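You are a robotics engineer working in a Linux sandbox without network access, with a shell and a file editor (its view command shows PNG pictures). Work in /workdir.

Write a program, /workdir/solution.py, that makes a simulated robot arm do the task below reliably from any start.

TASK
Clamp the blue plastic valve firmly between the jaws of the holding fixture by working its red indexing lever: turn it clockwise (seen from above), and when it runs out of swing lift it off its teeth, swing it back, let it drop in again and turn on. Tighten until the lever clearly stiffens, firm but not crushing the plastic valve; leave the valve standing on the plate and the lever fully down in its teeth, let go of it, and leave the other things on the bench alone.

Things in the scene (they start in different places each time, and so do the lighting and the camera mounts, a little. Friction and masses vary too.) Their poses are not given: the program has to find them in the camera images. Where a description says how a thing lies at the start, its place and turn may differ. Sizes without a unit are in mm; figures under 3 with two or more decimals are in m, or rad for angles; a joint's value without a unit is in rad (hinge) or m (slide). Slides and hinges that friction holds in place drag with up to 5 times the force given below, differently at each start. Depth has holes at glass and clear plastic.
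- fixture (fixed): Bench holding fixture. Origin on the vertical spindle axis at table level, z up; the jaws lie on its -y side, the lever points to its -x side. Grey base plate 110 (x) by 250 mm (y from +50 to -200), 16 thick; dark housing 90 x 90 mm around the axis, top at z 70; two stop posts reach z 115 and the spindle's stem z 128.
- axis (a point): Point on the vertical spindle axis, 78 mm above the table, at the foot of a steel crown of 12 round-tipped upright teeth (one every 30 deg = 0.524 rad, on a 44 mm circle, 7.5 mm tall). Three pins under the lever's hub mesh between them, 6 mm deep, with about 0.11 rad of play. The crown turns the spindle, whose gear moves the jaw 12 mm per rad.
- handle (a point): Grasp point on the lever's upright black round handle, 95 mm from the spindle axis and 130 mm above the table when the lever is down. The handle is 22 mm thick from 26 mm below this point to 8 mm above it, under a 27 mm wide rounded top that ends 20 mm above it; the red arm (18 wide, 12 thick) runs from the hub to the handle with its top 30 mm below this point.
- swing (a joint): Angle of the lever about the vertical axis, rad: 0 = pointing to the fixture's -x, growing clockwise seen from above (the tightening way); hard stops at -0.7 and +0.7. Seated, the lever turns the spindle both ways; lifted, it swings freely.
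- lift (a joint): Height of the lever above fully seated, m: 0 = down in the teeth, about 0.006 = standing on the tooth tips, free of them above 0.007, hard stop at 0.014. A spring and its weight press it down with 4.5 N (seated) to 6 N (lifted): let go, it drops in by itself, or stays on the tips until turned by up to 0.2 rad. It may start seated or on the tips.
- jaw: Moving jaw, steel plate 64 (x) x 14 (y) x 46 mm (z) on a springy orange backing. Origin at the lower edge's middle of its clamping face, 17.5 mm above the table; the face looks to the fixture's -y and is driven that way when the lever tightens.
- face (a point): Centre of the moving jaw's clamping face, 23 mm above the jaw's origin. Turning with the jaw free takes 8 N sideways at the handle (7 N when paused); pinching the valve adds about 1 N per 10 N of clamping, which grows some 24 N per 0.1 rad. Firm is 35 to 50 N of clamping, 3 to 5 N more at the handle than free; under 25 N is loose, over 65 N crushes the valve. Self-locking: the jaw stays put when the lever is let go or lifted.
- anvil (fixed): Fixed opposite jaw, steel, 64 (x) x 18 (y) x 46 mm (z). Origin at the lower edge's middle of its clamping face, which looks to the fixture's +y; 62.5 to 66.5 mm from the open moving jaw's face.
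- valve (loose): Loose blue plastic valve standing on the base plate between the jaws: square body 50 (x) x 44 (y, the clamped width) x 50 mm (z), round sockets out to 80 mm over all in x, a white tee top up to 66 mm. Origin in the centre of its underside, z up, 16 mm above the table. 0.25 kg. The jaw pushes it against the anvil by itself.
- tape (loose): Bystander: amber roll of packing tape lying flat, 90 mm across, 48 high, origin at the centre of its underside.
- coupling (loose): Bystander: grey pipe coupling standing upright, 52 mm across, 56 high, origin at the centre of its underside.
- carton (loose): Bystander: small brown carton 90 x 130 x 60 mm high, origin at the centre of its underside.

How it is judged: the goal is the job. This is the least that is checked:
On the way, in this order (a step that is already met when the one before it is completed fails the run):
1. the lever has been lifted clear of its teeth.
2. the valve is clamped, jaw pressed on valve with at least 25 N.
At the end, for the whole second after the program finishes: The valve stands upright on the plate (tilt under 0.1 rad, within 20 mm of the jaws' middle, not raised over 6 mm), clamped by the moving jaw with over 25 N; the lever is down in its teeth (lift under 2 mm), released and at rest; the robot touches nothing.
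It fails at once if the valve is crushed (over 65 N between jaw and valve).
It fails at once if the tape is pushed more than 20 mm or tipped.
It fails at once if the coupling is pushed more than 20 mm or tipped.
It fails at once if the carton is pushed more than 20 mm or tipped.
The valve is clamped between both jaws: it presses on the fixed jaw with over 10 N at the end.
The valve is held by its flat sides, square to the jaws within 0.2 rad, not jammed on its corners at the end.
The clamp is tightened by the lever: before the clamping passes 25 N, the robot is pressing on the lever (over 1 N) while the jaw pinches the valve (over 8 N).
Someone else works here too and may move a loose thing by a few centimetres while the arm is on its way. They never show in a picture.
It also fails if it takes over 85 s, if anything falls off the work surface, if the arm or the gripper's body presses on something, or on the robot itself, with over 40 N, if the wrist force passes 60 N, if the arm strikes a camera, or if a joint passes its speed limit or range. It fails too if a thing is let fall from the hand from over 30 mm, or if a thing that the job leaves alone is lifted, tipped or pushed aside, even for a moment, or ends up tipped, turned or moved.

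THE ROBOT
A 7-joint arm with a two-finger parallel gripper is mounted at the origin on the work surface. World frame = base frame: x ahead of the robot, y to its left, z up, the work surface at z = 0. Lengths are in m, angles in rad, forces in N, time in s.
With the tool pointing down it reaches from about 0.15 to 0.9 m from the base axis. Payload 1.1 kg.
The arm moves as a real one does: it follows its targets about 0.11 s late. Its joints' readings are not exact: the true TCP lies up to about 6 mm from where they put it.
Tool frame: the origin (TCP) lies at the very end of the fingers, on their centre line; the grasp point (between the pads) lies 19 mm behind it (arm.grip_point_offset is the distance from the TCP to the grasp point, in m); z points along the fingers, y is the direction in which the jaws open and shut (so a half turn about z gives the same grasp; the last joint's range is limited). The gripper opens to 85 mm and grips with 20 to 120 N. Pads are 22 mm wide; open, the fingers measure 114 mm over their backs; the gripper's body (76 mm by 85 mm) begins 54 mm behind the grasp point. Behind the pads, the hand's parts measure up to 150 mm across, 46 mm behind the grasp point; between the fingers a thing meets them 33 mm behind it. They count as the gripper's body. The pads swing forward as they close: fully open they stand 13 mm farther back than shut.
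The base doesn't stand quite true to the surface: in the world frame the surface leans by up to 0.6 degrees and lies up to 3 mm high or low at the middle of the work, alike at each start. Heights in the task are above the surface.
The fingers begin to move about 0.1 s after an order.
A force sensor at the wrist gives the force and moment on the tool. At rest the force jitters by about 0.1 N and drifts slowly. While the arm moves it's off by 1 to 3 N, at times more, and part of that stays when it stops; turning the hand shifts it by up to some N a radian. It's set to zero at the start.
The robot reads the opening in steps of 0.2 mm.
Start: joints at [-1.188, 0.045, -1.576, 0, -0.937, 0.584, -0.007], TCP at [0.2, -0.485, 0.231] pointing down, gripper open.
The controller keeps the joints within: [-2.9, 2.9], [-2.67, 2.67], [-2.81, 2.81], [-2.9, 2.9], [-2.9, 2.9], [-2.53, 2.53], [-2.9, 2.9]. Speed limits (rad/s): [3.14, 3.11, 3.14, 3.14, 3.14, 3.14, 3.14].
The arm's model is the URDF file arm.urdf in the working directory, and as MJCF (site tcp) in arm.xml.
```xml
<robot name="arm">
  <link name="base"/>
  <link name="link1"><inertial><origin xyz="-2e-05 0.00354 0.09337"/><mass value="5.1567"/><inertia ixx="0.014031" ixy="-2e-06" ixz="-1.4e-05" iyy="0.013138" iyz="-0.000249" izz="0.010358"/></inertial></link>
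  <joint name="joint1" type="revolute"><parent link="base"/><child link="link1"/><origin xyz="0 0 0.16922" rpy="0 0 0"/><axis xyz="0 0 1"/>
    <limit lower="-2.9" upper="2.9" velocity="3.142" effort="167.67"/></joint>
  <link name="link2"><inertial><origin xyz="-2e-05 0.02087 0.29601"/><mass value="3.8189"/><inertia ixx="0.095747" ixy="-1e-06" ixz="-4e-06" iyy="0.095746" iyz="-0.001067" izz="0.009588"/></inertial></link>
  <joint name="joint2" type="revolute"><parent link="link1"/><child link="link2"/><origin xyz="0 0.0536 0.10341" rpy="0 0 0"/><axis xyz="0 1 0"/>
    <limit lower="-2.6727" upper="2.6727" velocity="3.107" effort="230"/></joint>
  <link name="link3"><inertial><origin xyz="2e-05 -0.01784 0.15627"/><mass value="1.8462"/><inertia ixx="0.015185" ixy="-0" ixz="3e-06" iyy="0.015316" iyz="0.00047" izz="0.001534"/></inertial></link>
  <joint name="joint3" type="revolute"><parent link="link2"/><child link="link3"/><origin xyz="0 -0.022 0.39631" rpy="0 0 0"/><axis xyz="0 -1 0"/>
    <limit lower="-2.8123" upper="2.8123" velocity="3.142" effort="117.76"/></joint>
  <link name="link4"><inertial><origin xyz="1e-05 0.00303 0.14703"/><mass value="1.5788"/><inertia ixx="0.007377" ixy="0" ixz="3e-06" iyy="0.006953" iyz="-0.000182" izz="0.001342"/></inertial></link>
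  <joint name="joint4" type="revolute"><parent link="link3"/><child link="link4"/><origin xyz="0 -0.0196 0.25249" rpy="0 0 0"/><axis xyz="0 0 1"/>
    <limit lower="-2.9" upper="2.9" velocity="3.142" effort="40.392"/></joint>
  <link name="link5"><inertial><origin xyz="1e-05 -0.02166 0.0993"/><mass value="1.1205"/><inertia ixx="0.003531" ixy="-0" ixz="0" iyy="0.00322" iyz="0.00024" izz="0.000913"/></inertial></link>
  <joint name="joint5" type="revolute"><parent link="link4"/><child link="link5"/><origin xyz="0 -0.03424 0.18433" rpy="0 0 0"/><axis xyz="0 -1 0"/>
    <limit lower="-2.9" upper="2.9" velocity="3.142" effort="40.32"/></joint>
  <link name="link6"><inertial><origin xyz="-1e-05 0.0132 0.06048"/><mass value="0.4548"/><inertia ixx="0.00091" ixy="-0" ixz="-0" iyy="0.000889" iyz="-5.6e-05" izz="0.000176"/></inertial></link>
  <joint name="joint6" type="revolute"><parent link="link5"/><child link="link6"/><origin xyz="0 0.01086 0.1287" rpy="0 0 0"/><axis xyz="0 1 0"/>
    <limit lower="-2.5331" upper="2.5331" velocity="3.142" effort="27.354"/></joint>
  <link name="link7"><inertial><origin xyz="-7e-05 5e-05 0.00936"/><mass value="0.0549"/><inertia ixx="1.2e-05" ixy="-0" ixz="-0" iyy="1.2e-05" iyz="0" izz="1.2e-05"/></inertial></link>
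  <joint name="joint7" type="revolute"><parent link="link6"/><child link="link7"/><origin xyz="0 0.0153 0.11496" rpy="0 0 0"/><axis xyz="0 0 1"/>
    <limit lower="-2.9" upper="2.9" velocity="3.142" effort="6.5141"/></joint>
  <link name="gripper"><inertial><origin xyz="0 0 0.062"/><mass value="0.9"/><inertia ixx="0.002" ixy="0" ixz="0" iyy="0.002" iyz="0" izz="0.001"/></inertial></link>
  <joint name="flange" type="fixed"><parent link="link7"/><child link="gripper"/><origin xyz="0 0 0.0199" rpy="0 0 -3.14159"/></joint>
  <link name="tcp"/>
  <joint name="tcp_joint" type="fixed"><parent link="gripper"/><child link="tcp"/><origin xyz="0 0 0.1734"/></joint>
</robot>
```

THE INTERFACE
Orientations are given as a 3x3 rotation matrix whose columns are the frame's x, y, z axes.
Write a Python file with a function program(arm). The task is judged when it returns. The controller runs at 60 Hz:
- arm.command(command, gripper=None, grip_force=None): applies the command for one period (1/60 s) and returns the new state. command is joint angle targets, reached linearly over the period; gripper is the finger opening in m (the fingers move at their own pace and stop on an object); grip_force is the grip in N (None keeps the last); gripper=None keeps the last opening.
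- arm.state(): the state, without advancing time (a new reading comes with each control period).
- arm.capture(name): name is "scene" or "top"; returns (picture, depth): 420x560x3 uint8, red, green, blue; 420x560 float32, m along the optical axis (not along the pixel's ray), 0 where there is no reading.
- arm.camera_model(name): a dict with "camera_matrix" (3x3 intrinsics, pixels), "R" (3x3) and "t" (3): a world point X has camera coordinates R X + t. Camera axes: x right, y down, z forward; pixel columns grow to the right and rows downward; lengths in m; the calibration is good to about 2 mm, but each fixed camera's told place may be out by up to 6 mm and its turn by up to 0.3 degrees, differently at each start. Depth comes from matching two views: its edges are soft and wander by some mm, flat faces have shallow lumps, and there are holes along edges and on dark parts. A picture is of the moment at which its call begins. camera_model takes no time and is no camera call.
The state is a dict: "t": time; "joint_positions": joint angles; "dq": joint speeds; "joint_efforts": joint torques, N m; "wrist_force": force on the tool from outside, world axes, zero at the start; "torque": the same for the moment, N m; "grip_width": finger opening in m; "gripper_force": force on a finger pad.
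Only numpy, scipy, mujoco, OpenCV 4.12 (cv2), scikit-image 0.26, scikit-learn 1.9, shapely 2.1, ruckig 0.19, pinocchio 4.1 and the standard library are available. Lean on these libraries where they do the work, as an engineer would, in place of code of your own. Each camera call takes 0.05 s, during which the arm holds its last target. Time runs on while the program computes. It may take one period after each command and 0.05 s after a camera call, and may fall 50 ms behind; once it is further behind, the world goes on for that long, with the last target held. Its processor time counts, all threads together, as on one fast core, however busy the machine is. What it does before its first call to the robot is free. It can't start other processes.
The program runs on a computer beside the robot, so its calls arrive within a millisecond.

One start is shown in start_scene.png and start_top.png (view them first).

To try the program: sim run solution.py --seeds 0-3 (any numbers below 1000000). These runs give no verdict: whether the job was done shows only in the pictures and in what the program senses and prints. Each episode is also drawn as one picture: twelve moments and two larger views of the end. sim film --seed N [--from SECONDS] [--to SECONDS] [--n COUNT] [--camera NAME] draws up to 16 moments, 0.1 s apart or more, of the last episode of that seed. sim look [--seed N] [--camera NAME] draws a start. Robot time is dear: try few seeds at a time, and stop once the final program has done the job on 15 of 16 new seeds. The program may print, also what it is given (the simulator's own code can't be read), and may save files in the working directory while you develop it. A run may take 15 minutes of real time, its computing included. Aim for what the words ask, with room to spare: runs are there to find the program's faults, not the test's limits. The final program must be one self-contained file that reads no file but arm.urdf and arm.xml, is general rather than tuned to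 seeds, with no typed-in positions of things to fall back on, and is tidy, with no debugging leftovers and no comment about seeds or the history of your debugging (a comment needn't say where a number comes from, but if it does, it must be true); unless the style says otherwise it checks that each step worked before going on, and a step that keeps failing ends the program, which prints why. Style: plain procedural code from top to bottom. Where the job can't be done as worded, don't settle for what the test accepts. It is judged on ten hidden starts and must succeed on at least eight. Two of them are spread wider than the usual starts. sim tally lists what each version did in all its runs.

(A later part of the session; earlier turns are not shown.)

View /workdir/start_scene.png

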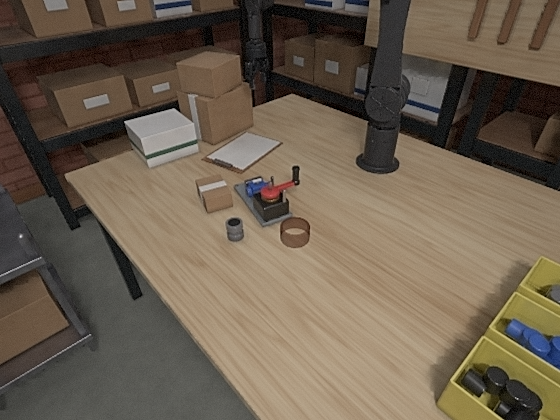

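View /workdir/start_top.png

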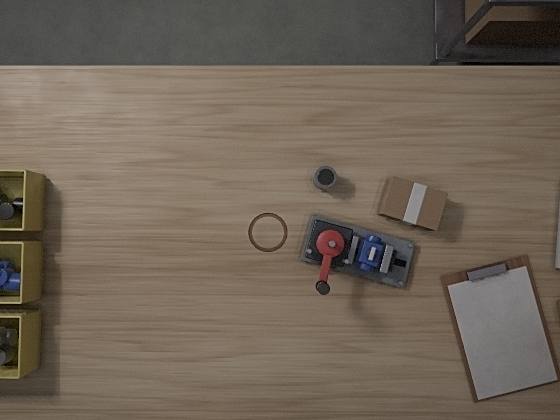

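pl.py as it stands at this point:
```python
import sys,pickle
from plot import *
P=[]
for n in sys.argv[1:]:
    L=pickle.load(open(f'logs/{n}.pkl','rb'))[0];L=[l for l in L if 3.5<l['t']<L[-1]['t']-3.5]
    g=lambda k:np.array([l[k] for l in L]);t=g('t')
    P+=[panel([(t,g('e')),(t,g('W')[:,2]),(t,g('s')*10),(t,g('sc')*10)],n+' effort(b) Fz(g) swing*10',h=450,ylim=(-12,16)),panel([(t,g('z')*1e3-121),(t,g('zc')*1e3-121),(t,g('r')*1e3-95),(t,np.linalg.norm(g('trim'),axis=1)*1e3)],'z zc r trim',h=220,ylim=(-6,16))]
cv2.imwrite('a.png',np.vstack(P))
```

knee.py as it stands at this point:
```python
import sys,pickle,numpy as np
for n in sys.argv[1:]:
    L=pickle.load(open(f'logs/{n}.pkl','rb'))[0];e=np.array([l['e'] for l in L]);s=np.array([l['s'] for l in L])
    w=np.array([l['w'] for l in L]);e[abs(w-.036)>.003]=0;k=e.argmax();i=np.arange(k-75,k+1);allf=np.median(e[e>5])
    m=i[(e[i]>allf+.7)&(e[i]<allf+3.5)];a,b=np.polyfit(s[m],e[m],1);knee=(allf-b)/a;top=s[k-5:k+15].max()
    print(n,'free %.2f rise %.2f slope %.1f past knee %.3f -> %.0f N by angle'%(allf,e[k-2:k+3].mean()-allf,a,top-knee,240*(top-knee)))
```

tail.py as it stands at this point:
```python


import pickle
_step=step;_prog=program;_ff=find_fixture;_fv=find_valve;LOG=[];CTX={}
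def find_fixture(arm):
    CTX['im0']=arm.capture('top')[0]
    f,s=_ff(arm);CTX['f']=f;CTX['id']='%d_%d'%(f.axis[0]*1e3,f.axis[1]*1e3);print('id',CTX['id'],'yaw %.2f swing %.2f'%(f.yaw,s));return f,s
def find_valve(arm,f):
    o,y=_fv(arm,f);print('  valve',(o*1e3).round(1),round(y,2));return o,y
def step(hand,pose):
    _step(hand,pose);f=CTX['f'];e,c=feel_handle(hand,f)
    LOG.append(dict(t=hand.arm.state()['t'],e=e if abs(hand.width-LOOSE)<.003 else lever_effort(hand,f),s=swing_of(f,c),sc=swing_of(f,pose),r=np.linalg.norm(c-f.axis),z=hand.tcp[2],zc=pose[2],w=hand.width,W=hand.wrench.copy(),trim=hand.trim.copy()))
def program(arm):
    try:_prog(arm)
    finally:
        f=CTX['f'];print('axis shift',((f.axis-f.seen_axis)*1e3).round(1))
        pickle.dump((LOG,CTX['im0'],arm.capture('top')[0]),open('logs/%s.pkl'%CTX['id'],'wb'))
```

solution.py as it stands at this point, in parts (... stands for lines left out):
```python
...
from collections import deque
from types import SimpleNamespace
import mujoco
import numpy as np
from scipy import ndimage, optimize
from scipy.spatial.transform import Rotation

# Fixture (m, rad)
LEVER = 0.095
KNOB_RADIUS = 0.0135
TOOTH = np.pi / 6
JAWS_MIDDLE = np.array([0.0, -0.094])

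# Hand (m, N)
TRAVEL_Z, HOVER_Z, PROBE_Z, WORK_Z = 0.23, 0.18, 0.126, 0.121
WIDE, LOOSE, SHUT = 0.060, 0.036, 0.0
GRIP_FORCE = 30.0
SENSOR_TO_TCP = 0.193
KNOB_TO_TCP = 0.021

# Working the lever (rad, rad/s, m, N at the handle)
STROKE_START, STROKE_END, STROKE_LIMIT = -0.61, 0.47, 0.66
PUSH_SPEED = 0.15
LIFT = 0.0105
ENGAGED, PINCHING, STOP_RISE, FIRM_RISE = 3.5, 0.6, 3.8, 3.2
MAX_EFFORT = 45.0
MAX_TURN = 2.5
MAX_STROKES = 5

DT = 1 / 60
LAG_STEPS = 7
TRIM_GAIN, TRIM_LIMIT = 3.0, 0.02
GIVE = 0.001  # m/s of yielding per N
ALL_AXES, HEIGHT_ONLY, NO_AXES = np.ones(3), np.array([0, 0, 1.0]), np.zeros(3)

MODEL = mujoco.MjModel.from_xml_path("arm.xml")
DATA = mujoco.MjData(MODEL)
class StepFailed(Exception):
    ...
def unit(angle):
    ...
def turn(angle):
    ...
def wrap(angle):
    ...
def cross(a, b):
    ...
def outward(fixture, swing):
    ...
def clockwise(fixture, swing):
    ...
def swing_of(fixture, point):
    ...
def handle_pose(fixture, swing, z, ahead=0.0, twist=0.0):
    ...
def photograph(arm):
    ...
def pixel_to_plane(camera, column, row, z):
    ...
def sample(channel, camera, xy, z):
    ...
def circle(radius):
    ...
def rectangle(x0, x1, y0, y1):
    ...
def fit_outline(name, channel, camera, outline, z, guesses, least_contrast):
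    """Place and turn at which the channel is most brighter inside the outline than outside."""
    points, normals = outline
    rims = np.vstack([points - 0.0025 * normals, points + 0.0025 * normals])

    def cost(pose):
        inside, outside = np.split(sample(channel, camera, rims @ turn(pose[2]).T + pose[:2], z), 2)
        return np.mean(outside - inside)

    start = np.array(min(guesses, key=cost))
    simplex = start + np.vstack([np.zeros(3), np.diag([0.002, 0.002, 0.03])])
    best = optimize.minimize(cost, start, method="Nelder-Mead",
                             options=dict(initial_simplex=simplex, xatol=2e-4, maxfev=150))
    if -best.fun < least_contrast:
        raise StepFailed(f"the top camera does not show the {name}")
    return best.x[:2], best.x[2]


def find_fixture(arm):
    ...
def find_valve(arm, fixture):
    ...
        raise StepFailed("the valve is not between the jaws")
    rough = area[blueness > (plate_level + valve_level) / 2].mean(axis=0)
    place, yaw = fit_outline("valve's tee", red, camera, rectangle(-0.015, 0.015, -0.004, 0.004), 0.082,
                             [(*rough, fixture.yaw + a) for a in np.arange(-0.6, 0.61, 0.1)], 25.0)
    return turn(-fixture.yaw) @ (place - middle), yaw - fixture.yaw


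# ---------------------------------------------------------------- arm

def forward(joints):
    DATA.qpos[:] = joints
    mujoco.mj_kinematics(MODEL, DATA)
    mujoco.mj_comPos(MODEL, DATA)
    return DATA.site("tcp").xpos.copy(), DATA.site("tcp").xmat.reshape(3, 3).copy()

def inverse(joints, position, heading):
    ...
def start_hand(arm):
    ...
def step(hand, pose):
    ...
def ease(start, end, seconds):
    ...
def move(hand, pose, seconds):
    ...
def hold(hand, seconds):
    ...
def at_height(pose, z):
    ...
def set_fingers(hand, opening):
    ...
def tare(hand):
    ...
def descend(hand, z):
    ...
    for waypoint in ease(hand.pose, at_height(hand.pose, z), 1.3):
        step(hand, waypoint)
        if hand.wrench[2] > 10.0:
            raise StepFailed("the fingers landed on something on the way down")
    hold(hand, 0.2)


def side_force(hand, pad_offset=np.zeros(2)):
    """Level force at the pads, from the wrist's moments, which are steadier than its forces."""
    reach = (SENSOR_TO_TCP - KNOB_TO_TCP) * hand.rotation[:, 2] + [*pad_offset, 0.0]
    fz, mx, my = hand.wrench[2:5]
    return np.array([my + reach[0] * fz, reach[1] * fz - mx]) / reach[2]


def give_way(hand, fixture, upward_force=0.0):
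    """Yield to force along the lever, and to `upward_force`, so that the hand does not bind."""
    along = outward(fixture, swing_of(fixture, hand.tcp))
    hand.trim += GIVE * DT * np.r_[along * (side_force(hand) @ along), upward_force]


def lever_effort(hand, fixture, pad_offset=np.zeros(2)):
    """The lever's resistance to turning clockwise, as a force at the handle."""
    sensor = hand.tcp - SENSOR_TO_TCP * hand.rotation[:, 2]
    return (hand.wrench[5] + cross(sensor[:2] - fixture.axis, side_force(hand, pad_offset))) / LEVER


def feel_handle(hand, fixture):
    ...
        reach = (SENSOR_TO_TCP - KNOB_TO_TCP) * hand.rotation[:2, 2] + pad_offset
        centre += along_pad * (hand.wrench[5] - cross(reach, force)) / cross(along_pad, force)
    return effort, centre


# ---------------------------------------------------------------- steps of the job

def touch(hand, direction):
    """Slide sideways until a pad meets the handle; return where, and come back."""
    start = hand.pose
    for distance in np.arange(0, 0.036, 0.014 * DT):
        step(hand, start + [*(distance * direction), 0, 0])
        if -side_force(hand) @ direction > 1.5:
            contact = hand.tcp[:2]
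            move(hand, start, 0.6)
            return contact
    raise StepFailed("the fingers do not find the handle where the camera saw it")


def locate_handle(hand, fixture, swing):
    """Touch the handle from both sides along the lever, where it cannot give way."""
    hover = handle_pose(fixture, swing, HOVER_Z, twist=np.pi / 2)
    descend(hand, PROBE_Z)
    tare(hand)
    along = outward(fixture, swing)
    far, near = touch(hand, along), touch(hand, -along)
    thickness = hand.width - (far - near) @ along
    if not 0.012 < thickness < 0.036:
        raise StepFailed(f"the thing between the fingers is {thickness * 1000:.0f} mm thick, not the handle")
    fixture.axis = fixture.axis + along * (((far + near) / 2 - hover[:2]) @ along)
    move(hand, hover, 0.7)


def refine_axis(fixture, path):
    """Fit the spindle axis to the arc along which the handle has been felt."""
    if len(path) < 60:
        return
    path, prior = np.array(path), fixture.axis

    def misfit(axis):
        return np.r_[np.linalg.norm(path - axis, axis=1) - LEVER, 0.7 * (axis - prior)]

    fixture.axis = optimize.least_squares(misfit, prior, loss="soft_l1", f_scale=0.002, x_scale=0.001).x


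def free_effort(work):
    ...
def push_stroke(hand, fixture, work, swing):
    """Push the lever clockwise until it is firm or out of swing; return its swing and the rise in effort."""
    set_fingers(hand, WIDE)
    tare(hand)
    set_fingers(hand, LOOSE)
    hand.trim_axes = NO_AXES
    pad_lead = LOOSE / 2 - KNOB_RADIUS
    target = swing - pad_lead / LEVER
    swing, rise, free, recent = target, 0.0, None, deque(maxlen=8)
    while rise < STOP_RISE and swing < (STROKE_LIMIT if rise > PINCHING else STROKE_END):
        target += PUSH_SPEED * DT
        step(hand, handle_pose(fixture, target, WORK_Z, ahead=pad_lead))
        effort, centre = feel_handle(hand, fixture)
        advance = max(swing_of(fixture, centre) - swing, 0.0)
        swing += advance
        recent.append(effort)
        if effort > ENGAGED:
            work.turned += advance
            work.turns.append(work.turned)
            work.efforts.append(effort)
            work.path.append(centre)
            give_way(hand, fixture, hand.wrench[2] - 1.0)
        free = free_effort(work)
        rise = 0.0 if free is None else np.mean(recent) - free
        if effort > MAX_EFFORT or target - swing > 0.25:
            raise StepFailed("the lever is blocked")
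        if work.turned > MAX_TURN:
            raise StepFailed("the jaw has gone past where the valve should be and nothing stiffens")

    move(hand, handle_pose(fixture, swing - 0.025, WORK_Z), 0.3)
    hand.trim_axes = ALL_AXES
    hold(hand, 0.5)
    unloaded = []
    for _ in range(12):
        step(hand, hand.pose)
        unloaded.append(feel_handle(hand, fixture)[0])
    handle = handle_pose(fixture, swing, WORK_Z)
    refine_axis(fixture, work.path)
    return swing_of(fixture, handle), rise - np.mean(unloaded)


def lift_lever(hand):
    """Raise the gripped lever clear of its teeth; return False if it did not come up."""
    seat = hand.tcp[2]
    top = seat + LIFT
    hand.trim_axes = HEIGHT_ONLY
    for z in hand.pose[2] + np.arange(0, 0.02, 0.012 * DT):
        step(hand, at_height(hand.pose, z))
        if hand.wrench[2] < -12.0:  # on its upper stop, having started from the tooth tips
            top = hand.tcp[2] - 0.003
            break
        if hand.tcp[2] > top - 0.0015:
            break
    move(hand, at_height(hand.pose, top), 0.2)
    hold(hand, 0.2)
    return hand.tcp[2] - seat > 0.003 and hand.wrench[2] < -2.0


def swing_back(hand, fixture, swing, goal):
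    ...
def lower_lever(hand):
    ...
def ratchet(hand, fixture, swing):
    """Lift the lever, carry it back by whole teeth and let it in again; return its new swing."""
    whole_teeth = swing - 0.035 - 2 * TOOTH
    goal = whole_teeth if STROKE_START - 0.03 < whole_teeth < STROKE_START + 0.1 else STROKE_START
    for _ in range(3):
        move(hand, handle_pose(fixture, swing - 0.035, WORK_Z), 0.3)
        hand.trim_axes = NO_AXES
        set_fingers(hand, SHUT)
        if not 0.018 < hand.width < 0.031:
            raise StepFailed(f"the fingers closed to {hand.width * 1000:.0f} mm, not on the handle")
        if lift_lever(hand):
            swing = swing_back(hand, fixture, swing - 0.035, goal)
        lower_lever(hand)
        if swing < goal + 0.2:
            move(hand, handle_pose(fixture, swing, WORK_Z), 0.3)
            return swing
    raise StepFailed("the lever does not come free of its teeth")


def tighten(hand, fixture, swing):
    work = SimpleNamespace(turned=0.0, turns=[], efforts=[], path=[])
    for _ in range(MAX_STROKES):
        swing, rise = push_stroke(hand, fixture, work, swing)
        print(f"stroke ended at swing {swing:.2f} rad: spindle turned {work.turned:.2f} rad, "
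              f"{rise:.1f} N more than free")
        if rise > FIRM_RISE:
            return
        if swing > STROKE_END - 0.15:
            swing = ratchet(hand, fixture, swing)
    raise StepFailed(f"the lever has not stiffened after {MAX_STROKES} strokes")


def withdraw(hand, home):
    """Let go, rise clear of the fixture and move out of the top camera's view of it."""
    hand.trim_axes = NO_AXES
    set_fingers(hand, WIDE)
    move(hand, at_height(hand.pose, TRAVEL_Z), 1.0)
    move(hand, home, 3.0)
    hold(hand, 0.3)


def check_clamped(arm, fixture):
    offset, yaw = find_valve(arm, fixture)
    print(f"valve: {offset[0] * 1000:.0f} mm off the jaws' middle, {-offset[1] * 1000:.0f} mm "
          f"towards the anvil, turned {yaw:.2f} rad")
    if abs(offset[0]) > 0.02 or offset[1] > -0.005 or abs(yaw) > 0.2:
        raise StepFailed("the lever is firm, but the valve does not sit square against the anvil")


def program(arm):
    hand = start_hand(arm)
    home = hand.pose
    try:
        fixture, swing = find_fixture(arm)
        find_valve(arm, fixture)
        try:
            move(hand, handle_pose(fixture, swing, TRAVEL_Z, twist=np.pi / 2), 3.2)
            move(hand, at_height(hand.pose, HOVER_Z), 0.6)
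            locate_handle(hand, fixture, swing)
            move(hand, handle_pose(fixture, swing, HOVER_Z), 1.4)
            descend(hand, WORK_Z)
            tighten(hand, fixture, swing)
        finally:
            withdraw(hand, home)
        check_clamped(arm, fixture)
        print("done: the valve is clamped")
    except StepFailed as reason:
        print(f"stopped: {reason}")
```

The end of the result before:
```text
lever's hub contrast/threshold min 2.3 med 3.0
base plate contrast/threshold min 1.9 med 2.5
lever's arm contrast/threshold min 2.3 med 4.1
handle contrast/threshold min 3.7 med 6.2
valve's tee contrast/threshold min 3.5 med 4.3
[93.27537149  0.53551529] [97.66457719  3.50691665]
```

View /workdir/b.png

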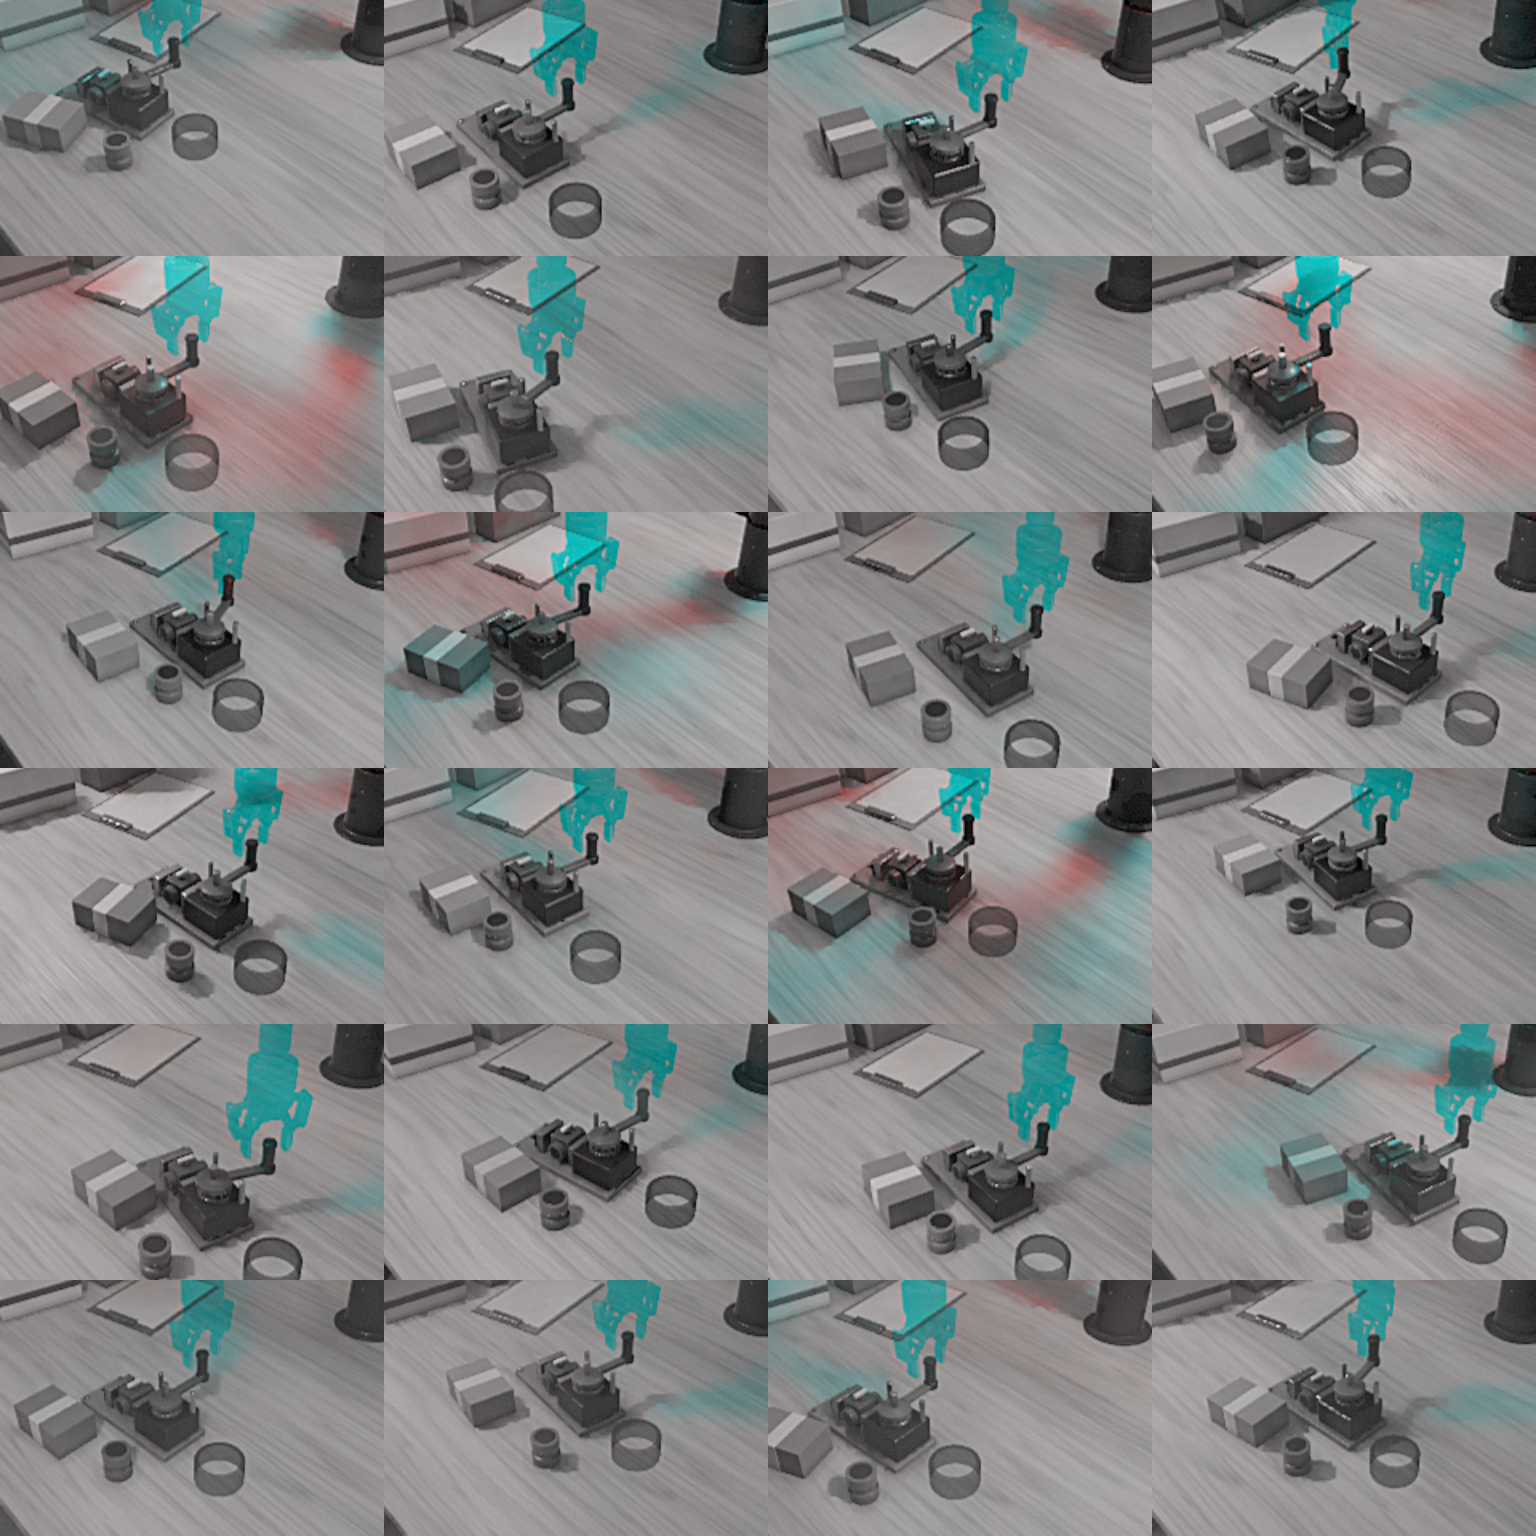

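```bash
cd /workdir; python - <<'E'
s=open('solution.py').read()
def rep(a,b,n=1):
    global s
    assert s.count(a)==n,a
    s=s.replace(a,b)
rep('''# Working the lever (rad, rad/s, m, N at the handle)
STROKE_START, STROKE_END, STROKE_LIMIT = -0.61, 0.47, 0.66
PUSH_SPEED = 0.15
LIFT = 0.0105
ENGAGED, PINCHING, STOP_RISE, FIRM_RISE = 3.5, 0.6, 3.8, 3.2
MAX_EFFORT = 45.0
MAX_TURN = 2.5
MAX_STROKES = 5

DT''','''# Working the lever (rad, rad/s, m)
STROKE_START, STROKE_END = -0.61, 0.47
STROKE_LIMIT = 0.66  # a stroke may run on to here once the jaw pinches
MID_PLAY = 0.035  # back from the driving flank, where the pins are slack
PUSH_SPEED = 0.15
LIFT = 0.0105
MAX_TURN = 2.5
MAX_STROKES = 5

# Effort at the handle (N): absolute, then as a rise over the free jaw's
ENGAGED, MAX_EFFORT = 3.5, 50.0
PINCHING, FIRM_RISE, STOP_RISE = 0.6, 3.5, 4.15

# Control
DT''')
rep("swing - 0.035","swing - MID_PLAY",3)
rep("pad_offset=np.zeros(2)","pad_offset=(0.0, 0.0)",2)
rep("at which the channel is most brighter inside the outline than outside.","at which the channel falls most steeply across the outline, going outwards.")
rep("swing, rise, free, recent = target, 0.0, None, deque(maxlen=8)","swing, rise, recent = target, 0.0, deque(maxlen=8)")
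rep("target - swing > 0.25","target - swing > 0.35")
rep('''    hover = handle_pose(fixture, swing, HOVER_Z, twist=np.pi / 2)
    descend''','''    hover = hand.pose
    descend''')
rep('''def refine_axis(''','''def reach_handle(hand, home):
    """Find the lever and bring the open fingers down around its handle; return the fixture and the swing."""
    for _ in range(2):
        try:
            fixture, swing = find_fixture(hand.arm)
            find_valve(hand.arm, fixture)
            x, y, _, heading = handle_pose(fixture, swing, HOVER_Z)
            quarter_turn = np.copysign(np.pi / 2, np.arctan2(y, x) - heading)  # towards the wrist's mid-range
            hand.trim_axes = ALL_AXES
            move(hand, handle_pose(fixture, swing, TRAVEL_Z, twist=quarter_turn), 3.2)
            move(hand, at_height(hand.pose, HOVER_Z), 0.6)
            locate_handle(hand, fixture, swing)
            move(hand, handle_pose(fixture, swing, HOVER_Z), 1.4)
            descend(hand, WORK_Z)
            return fixture, swing
        except StepFailed as reason:
            print(f"reaching for the handle: {reason}")
            withdraw(hand, home)
    raise StepFailed("the handle cannot be reached")


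def refine_axis(''')
i=s.index("def withdraw");j=s.index("def check_clamped");w=s[i:j];s=s[:i]+s[j:]
rep("def touch(",w+"def touch(")
i=s.index("        fixture, swing = find_fixture(arm)\n");j=s.index("            tighten(hand")
s=s[:i]+"        fixture, swing = reach_handle(hand, home)\n        try:\n"+s[j:]
rep('''def tighten(hand, fixture, swing):
''','''def tighten(hand, fixture, swing):
    """Push and ratchet by turns until the lever is firm."""
''')
rep('''def check_clamped(arm, fixture):
''','''def check_clamped(arm, fixture):
    """Look whether the jaw has carried the valve to the anvil and holds it square."""
''')
rep('''    move(hand, handle_pose(fixture, swing - 0.025, WORK_Z), 0.3)''','''    # Back off; whatever the sensor still reads then is drift, not pinch.
    move(hand, handle_pose(fixture, swing - 0.025, WORK_Z), 0.3)''')
open('solution.py','w').write(s)
t=open('tail.py').read()
t=t.replace("    f,s=_ff(arm);","    f,s=_ff(arm);CTX['h0']=hub(arm,f);")
t=t.replace("print('axis shift'","print('hub height start %.1f end %.1f'%(CTX['h0'],hub(arm,f)),'axis shift'")
t+='''
def hub(arm,f):
    cam=arm.camera_model('top');K=cam['camera_matrix'];out=[]
    for i in range(3):
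        dep=arm.capture('top')[1];v,u=np.nonzero(dep);d=dep[v,u]
        P=(np.c_[(u-K[0,2])/K[0,0]*d,(v-K[1,2])/K[1,1]*d,d]-cam['t'])@cam['R'];r=np.linalg.norm(P[:,:2]-f.seen_axis,axis=1)
        out.append(np.median(P[(r>.012)&(r<.022),2])-np.median(P[(r>.08)&(r<.16)&(P[:,2]<.02),2]))
    return np.mean(out)*1e3
'''
open('tail.py','w').write(t)
E
cat solution.py tail.py > dev.py; cp dev.py dev2.py; cat >> dev2.py <<'E'
_t=tighten
def tighten(hand,f,s):
    hand.trim_axes=ALL_AXES
    _t(hand,f,ratchet(hand,f,s+MID_PLAY))
E
sim run dev2.py --seeds 2 | grep -v drawn; sim run dev.py --seeds 6,43 | grep -v drawn; python pl.py 659_47 538_-8
```

View /workdir/a.png

```text
seed 2: ran (51.33 s, 0.05 s of it while the program computed)
  peaks (forces smoothed over 0.04 s; joint_speed as a share of its limit): {'wrist_N': 29.36, 'joint_speed': 0.63}
  printed:
    id 659_47 yaw -0.26 swing -0.24
      valve [-1.4  2.2] -0.02
    stroke ended at swing 0.45 rad: spindle turned 0.93 rad, 0.1 N more than free
    stroke ended at swing 0.27 rad: spindle turned 1.78 rad, 4.2 N more than free
      valve [-1.  -9.7] 0.0
    valve: -1 mm off the jaws' middle, 10 mm towards the anvil, turned 0.00 rad
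    done: the valve is clamped
    hub height start 106.0 end 100.3 axis shift [-5.2  1.7]
1 run
seed 6: ran (54.73 s, 0.05 s of it while the program computed)
  peaks (forces smoothed over 0.04 s; joint_speed as a share of its limit): {'wrist_N': 13.45, 'joint_speed': 0.63}
  printed:
    id 538_-8 yaw -0.07 swing 0.01
      valve [ 1.1 -2.5] 0.06
    stroke ended at swing 0.43 rad: spindle turned 0.37 rad, 0.1 N more than free
    stroke ended at swing 0.46 rad: spindle turned 1.44 rad, -0.0 N more than free
    stroke ended at swing -0.20 rad: spindle turned 1.80 rad, 4.3 N more than free
      valve [  0.2 -10.3] -0.01
    valve: 0 mm off the jaws' middle, 10 mm towards the anvil, turned -0.01 rad
    done: the valve is clamped
    hub height start 99.4 end 100.1 axis shift [-1.4  4.6]
seed 43: ran (57.3 s)
  peaks (forces smoothed over 0.04 s; joint_speed as a share of its limit): {'wrist_N': 15.65, 'joint_speed': 0.63}
  printed:
    id 601_-156 yaw 0.20 swing 0.24
      valve [-0.8  1.4] 0.03
    stroke ended at swing 0.47 rad: spindle turned 0.00 rad, -0.1 N more than free
    stroke ended at swing 0.44 rad: spindle turned 0.92 rad, 0.1 N more than free
    stroke ended at swing 0.45 rad: spindle turned 1.95 rad, 4.1 N more than free
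      valve [ -1.2 -11. ] 0.0
    valve: -1 mm off the jaws' middle, 11 mm towards the anvil, turned 0.00 rad
    done: the valve is clamped
    hub height start 105.6 end 100.5 axis shift [0.1 2.2]
2 run
```

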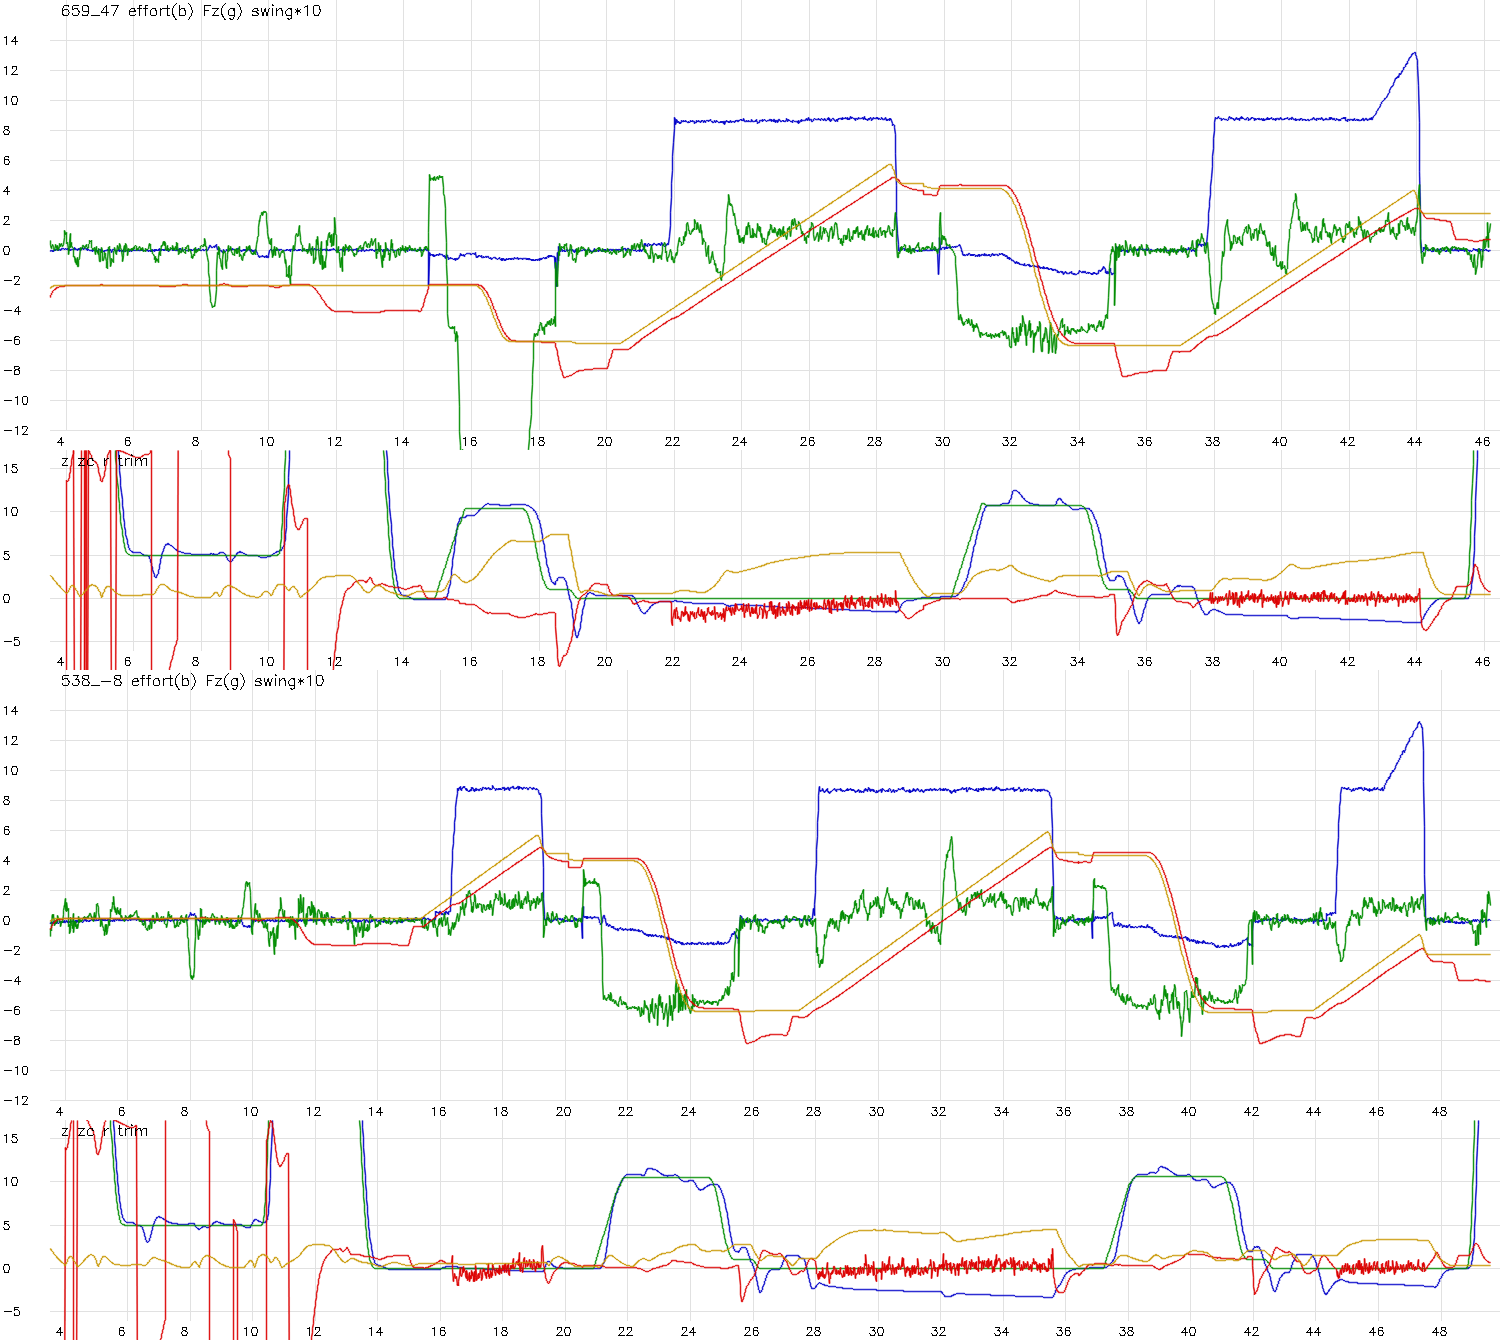

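```bash
cd /workdir; python - <<'E'
s=open('solution.py').read()
def rep(a,b,n=1):
    global s
    assert s.count(a)==n,a
    s=s.replace(a,b)
i=s.index("    top = seat + LIFT\n");j=s.index("    return hand.tcp[2] - seat")
s=s[:i]+'''    top = at_height(hand.pose, seat + LIFT)
    hand.trim_axes = HEIGHT_ONLY
    for waypoint in ease(hand.pose, top, 1.0) + ease(top, top, 0.4):
        step(hand, waypoint)
        if hand.wrench[2] < -11.0:  # on its upper stop, having started from the tooth tips
            move(hand, at_height(top, hand.tcp[2] - 0.003), 0.15)
            hold(hand, 0.3)
            break
'''+s[j:]
rep("JAWS_MIDDLE =","HUB_SEATED_Z = 0.100\nJAWS_MIDDLE =")
rep('''# ---------------------------------------------------------------- arm
''','''def find_lift(arm, fixture):
    """How far the lever's hub stands above its seated height, from depth."""
    camera = arm.camera_model("top")
    depth = np.stack([arm.capture("top")[1] for _ in range(3)])
    frame, row, column = np.nonzero(depth)
    rays = np.linalg.inv(camera["camera_matrix"]) @ np.array([column, row, np.ones(len(row))])
    points = ((rays * depth[frame, row, column]).T - camera["t"]) @ camera["R"]
    distance, z = np.linalg.norm(points[:, :2] - fixture.seen_axis, axis=1), points[:, 2]
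    hub = z[(distance > 0.012) & (distance < 0.022)]
    bench = z[(distance > 0.08) & (distance < 0.16) & (z < 0.02)]
    return np.median(hub) - np.median(bench) - HUB_SEATED_Z


# ---------------------------------------------------------------- arm
''')
rep('''anvil and holds it square."""''','''anvil, square, and the lever is down."""''')
rep('''    print(f"valve: {offset''','''    lift = find_lift(arm, fixture)
    print(f"valve: {offset''')
rep('''turned {yaw:.2f} rad")''','''turned {yaw:.2f} rad; lever lift {lift * 1000:.1f} mm")''')
rep('''square against the anvil")
''','''square against the anvil")
    if lift > 0.003:
        raise StepFailed("the valve is clamped, but the lever is not down in its teeth")
''')
open('solution.py','w').write(s)
E
cat solution.py tail.py > dev2.py; cat >> dev2.py <<'E'
_t=tighten
def tighten(hand,f,s):
    hand.trim_axes=ALL_AXES
    _t(hand,f,ratchet(hand,f,s+MID_PLAY))
E
sim run dev2.py --seeds 2 | grep -v drawn; python pl.py 659_47; python knee.py 659_47 538_-8 601_-156; sed -n '/^def touch/,$p' solution.py
```

View /workdir/a.png

```text
seed 2: ran (51.6 s, 0.05 s of it while the program computed)
  peaks (forces smoothed over 0.04 s; joint_speed as a share of its limit): {'wrist_N': 20.2, 'joint_speed': 0.63}
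  printed:
    id 659_47 yaw -0.26 swing -0.24
      valve [-1.4  2.2] -0.02
    stroke ended at swing 0.45 rad: spindle turned 0.93 rad, 0.1 N more than free
    stroke ended at swing 0.27 rad: spindle turned 1.78 rad, 4.2 N more than free
      valve [-0.9 -9.7] 0.0
    valve: -1 mm off the jaws' middle, 10 mm towards the anvil, turned 0.00 rad; lever lift 0.3 mm
    done: the valve is clamped
    hub height start 106.0 end 99.8 axis shift [-5.3  1.5]
1 run
659_47 free 8.69 rise 4.43 slope 27.5 past knee 0.169 -> 41 N by angle
538_-8 free 8.70 rise 4.46 slope 28.1 past knee 0.167 -> 40 N by angle
601_-156 free 8.87 rise 4.58 slope 27.7 past knee 0.171 -> 41 N by angle
def touch(hand, direction):
    """Slide sideways until a pad meets the handle; return where, and come back."""
    start = hand.pose
    for distance in np.arange(0, 0.036, 0.014 * DT):
        step(hand, start + [*(distance * direction), 0, 0])
        if -side_force(hand) @ direction > 1.5:
            contact = hand.tcp[:2]
            move(hand, start, 0.6)
            return contact
    raise StepFailed("the fingers do not find the handle where the camera saw it")


def locate_handle(hand, fixture, swing):
    """Touch the handle from both sides along the lever, where it cannot give way."""
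    hover = hand.pose
    descend(hand, PROBE_Z)
    tare(hand)
    along = outward(fixture, swing)
    far, near = touch(hand, along), touch(hand, -along)
    thickness = hand.width - (far - near) @ along
    if not 0.012 < thickness < 0.036:
        raise StepFailed(f"the thing between the fingers is {thickness * 1000:.0f} mm thick, not the handle")
    fixture.axis = fixture.axis + along * (((far + near) / 2 - hover[:2]) @ along)
    move(hand, hover, 0.7)


def reach_handle(hand, home):
    """Find the lever and bring the open fingers down around its handle; return the fixture and the swing."""
    for _ in range(2):
        try:
            fixture, swing = find_fixture(hand.arm)
            find_valve(hand.arm, fixture)
            x, y, _, heading = handle_pose(fixture, swing, HOVER_Z)
            quarter_turn = np.copysign(np.pi / 2, np.arctan2(y, x) - heading)  # towards the wrist's mid-range
            hand.trim_axes = ALL_AXES
            move(hand, handle_pose(fixture, swing, TRAVEL_Z, twist=quarter_turn), 3.2)
            move(hand, at_height(hand.pose, HOVER_Z), 0.6)
            locate_handle(hand, fixture, swing)
            move(hand, handle_pose(fixture, swing, HOVER_Z), 1.4)
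            descend(hand, WORK_Z)
            return fixture, swing
        except StepFailed as reason:
            print(f"reaching for the handle: {reason}")
            withdraw(hand, home)
    raise StepFailed("the handle cannot be reached")


def refine_axis(fixture, path):
    """Fit the spindle axis to the arc along which the handle has been felt."""
    if len(path) < 60:
        return
    path, prior = np.array(path), fixture.axis

    def misfit(axis):
        return np.r_[np.linalg.norm(path - axis, axis=1) - LEVER, 0.7 * (axis - prior)]

    fixture.axis = optimize.least_squares(misfit, prior, loss="soft_l1", f_scale=0.002, x_scale=0.001).x


def free_effort(work):
    """What the lever needed over a stretch of turning that ended before any present pinch began."""
    first, last = np.searchsorted(work.turns, [work.turned - 0.7, work.turned - 0.22])
    return np.median(work.efforts[first:last]) if last - first > 10 else None


def push_stroke(hand, fixture, work, swing):
    """Push the lever clockwise until it is firm or out of swing; return its swing and the rise in effort."""
    set_fingers(hand, WIDE)
    tare(hand)
    set_fingers(hand, LOOSE)
    hand.trim_axes = NO_AXES
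    pad_lead = LOOSE / 2 - KNOB_RADIUS
    target = swing - pad_lead / LEVER
    swing, rise, recent = target, 0.0, deque(maxlen=8)
    while rise < STOP_RISE and swing < (STROKE_LIMIT if rise > PINCHING else STROKE_END):
        target += PUSH_SPEED * DT
        step(hand, handle_pose(fixture, target, WORK_Z, ahead=pad_lead))
        effort, centre = feel_handle(hand, fixture)
        advance = max(swing_of(fixture, centre) - swing, 0.0)
        swing += advance
        recent.append(effort)
        if effort > ENGAGED:
            work.turned += advance
            work.turns.append(work.turned)
            work.efforts.append(effort)
            work.path.append(centre)
            give_way(hand, fixture, hand.wrench[2] - 1.0)
        free = free_effort(work)
        rise = 0.0 if free is None else np.mean(recent) - free
        if effort > MAX_EFFORT or target - swing > 0.35:
            raise StepFailed("the lever is blocked")
        if work.turned > MAX_TURN:
            raise StepFailed("the jaw has gone past where the valve should be and nothing stiffens")

    # Back off; whatever the sensor still reads then is drift, not pinch.
    move(hand, handle_pose(fixture, swing - 0.025, WORK_Z), 0.3)
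    hand.trim_axes = ALL_AXES
    hold(hand, 0.5)
    unloaded = []
    for _ in range(12):
        step(hand, hand.pose)
        unloaded.append(feel_handle(hand, fixture)[0])
    handle = handle_pose(fixture, swing, WORK_Z)
    refine_axis(fixture, work.path)
    return swing_of(fixture, handle), rise - np.mean(unloaded)


def lift_lever(hand):
    """Raise the gripped lever clear of its teeth; return False if it did not come up."""
    seat = hand.tcp[2]
    top = at_height(hand.pose, seat + LIFT)
    hand.trim_axes = HEIGHT_ONLY
    for waypoint in ease(hand.pose, top, 1.0) + ease(top, top, 0.4):
        step(hand, waypoint)
        if hand.wrench[2] < -11.0:  # on its upper stop, having started from the tooth tips
            move(hand, at_height(top, hand.tcp[2] - 0.003), 0.15)
            hold(hand, 0.3)
            break
    return hand.tcp[2] - seat > 0.003 and hand.wrench[2] < -2.0


def swing_back(hand, fixture, swing, goal):
    """Swing the lifted lever anticlockwise, stopping if it meets its teeth or its stop."""
    offset = hand.pose - handle_pose(fixture, swing, 0.0)
    for target in ease(swing, goal, 0.6 + 1.6 * abs(swing - goal)):
        step(hand, handle_pose(fixture, target, 0.0) + offset)
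        give_way(hand, fixture)
        if lever_effort(hand, fixture) < -4.0:
            move(hand, handle_pose(fixture, swing_of(fixture, hand.tcp) + 0.02, 0.0) + offset, 0.2)
            break
    hold(hand, 0.25)
    return swing_of(fixture, hand.tcp)


def lower_lever(hand):
    """Lower the lever until its teeth or its seat carry it, and let go."""
    for waypoint in ease(hand.pose, at_height(hand.pose, WORK_Z + 0.001), 0.9):
        step(hand, waypoint)
        if hand.wrench[2] > 0.0:
            break
    hand.trim_axes = NO_AXES
    set_fingers(hand, WIDE)
    hand.trim_axes = ALL_AXES


def ratchet(hand, fixture, swing):
    """Lift the lever, carry it back by whole teeth and let it in again; return its new swing."""
    whole_teeth = swing - MID_PLAY - 2 * TOOTH
    goal = whole_teeth if STROKE_START - 0.03 < whole_teeth < STROKE_START + 0.1 else STROKE_START
    for _ in range(3):
        move(hand, handle_pose(fixture, swing - MID_PLAY, WORK_Z), 0.3)
        hand.trim_axes = NO_AXES
        set_fingers(hand, SHUT)
        if not 0.018 < hand.width < 0.031:
            raise StepFailed(f"the fingers closed to {hand.width * 1000:.0f} mm, not on the handle")
        if lift_lever(hand):
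            swing = swing_back(hand, fixture, swing - MID_PLAY, goal)
        lower_lever(hand)
        if swing < goal + 0.2:
            move(hand, handle_pose(fixture, swing, WORK_Z), 0.3)
            return swing
    raise StepFailed("the lever does not come free of its teeth")


def tighten(hand, fixture, swing):
    """Push and ratchet by turns until the lever is firm."""
    work = SimpleNamespace(turned=0.0, turns=[], efforts=[], path=[])
    for _ in range(MAX_STROKES):
        swing, rise = push_stroke(hand, fixture, work, swing)
        print(f"stroke ended at swing {swing:.2f} rad: spindle turned {work.turned:.2f} rad, "
              f"{rise:.1f} N more than free")
        if rise > FIRM_RISE:
            return
        if swing > STROKE_END - 0.15:
            swing = ratchet(hand, fixture, swing)
    raise StepFailed(f"the lever has not stiffened after {MAX_STROKES} strokes")


def check_clamped(arm, fixture):
    """Look whether the jaw has carried the valve to the anvil, square, and the lever is down."""
    offset, yaw = find_valve(arm, fixture)
    lift = find_lift(arm, fixture)
    print(f"valve: {offset[0] * 1000:.0f} mm off the jaws' middle, {-offset[1] * 1000:.0f} mm "
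          f"towards the anvil, turned {yaw:.2f} rad; lever lift {lift * 1000:.1f} mm")
    if abs(offset[0]) > 0.02 or offset[1] > -0.005 or abs(yaw) > 0.2:
        raise StepFailed("the lever is firm, but the valve does not sit square against the anvil")
    if lift > 0.003:
        raise StepFailed("the valve is clamped, but the lever is not down in its teeth")


def program(arm):
    hand = start_hand(arm)
    home = hand.pose
    try:
        fixture, swing = reach_handle(hand, home)
        try:
            tighten(hand, fixture, swing)
        finally:
            withdraw(hand, home)
        check_clamped(arm, fixture)
        print("done: the valve is clamped")
    except StepFailed as reason:
        print(f"stopped: {reason}")
```

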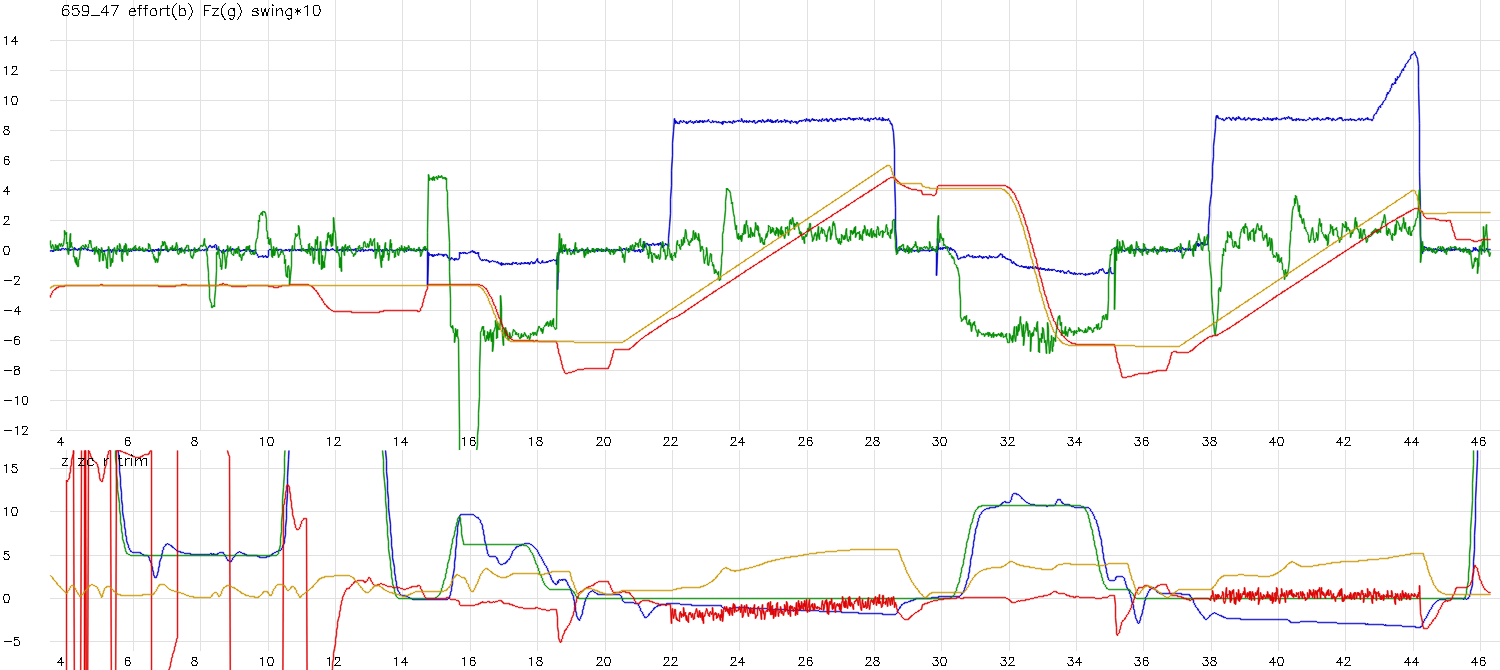

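```bash
cd /workdir; sim run solution.py --seeds 1000-1007 | grep -v -e drawn -e printed
```

```text
seed 1000: ran (47.08 s, 0.05 s of it while the program computed)
  peaks (forces smoothed over 0.04 s; joint_speed as a share of its limit): {'wrist_N': 13.29, 'joint_speed': 0.63}
    stroke ended at swing 0.45 rad: spindle turned 0.92 rad, -0.1 N more than free
    stroke ended at swing 0.46 rad: spindle turned 1.98 rad, 4.1 N more than free
    valve: 1 mm off the jaws' middle, 12 mm towards the anvil, turned 0.03 rad; lever lift -2.2 mm
    done: the valve is clamped
seed 1001: ran (55.72 s, 0.05 s of it while the program computed)
  peaks (forces smoothed over 0.04 s; joint_speed as a share of its limit): {'wrist_N': 13.3, 'joint_speed': 0.63}
    stroke ended at swing 0.40 rad: spindle turned 0.34 rad, 0.3 N more than free
    stroke ended at swing 0.46 rad: spindle turned 1.43 rad, -0.0 N more than free
    stroke ended at swing -0.06 rad: spindle turned 1.93 rad, 4.2 N more than free
    valve: -3 mm off the jaws' middle, 12 mm towards the anvil, turned 0.01 rad; lever lift -0.2 mm
    done: the valve is clamped
seed 1002: ran (46.05 s)
  peaks (forces smoothed over 0.04 s; joint_speed as a share of its limit): {'wrist_N': 14.3, 'joint_speed': 0.63}
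    stroke ended at swing 0.39 rad: spindle turned 0.81 rad, 0.3 N more than free
    stroke ended at swing 0.34 rad: spindle turned 1.78 rad, 4.1 N more than free
    valve: 3 mm off the jaws' middle, 11 mm towards the anvil, turned 0.01 rad; lever lift 1.0 mm
    done: the valve is clamped
seed 1003: ran (55.18 s, 0.05 s of it while the program computed)
  peaks (forces smoothed over 0.04 s; joint_speed as a share of its limit): {'wrist_N': 13.7, 'joint_speed': 0.63}
    stroke ended at swing 0.45 rad: spindle turned 0.39 rad, 0.0 N more than free
    stroke ended at swing 0.46 rad: spindle turned 1.43 rad, 0.0 N more than free
    stroke ended at swing -0.22 rad: spindle turned 1.77 rad, 4.2 N more than free
    valve: 4 mm off the jaws' middle, 10 mm towards the anvil, turned 0.01 rad; lever lift -0.7 mm
    done: the valve is clamped
seed 1004: ran (45.38 s, 0.05 s of it while the program computed)
  peaks (forces smoothed over 0.04 s; joint_speed as a share of its limit): {'wrist_N': 13.21, 'joint_speed': 0.63}
    stroke ended at swing 0.40 rad: spindle turned 0.84 rad, 0.3 N more than free
    stroke ended at swing 0.24 rad: spindle turned 1.70 rad, 4.2 N more than free
    valve: -1 mm off the jaws' middle, 9 mm towards the anvil, turned 0.01 rad; lever lift -1.4 mm
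    done: the valve is clamped
seed 1005: ran (44.48 s, 0.06 s of it while the program computed)
  peaks (forces smoothed over 0.04 s; joint_speed as a share of its limit): {'wrist_N': 13.57, 'joint_speed': 0.63}
    stroke ended at swing 0.43 rad: spindle turned 0.88 rad, 0.3 N more than free
    stroke ended at swing 0.20 rad: spindle turned 1.67 rad, 4.1 N more than free
    valve: 2 mm off the jaws' middle, 8 mm towards the anvil, turned -0.00 rad; lever lift -0.5 mm
    done: the valve is clamped
seed 1006: ran (55.57 s, 0.05 s of it while the program computed)
  peaks (forces smoothed over 0.04 s; joint_speed as a share of its limit): {'wrist_N': 12.9, 'joint_speed': 0.63}
    stroke ended at swing 0.46 rad: spindle turned 0.40 rad, -0.1 N more than free
    stroke ended at swing 0.46 rad: spindle turned 1.44 rad, -0.0 N more than free
    stroke ended at swing -0.10 rad: spindle turned 1.89 rad, 4.2 N more than free
    valve: 0 mm off the jaws' middle, 12 mm towards the anvil, turned -0.01 rad; lever lift -1.0 mm
    done: the valve is clamped
seed 1007: ran (54.22 s, 0.05 s of it while the program computed)
  peaks (forces smoothed over 0.04 s; joint_speed as a share of its limit): {'wrist_N': 13.57, 'joint_speed': 0.63}
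    stroke ended at swing 0.42 rad: spindle turned 0.38 rad, 0.0 N more than free
    stroke ended at swing 0.47 rad: spindle turned 1.45 rad, -0.2 N more than free
    stroke ended at swing -0.29 rad: spindle turned 1.72 rad, 4.0 N more than free
    valve: -1 mm off the jaws' middle, 9 mm towards the anvil, turned -0.01 rad; lever lift -0.0 mm
    done: the valve is clamped
8 run
```

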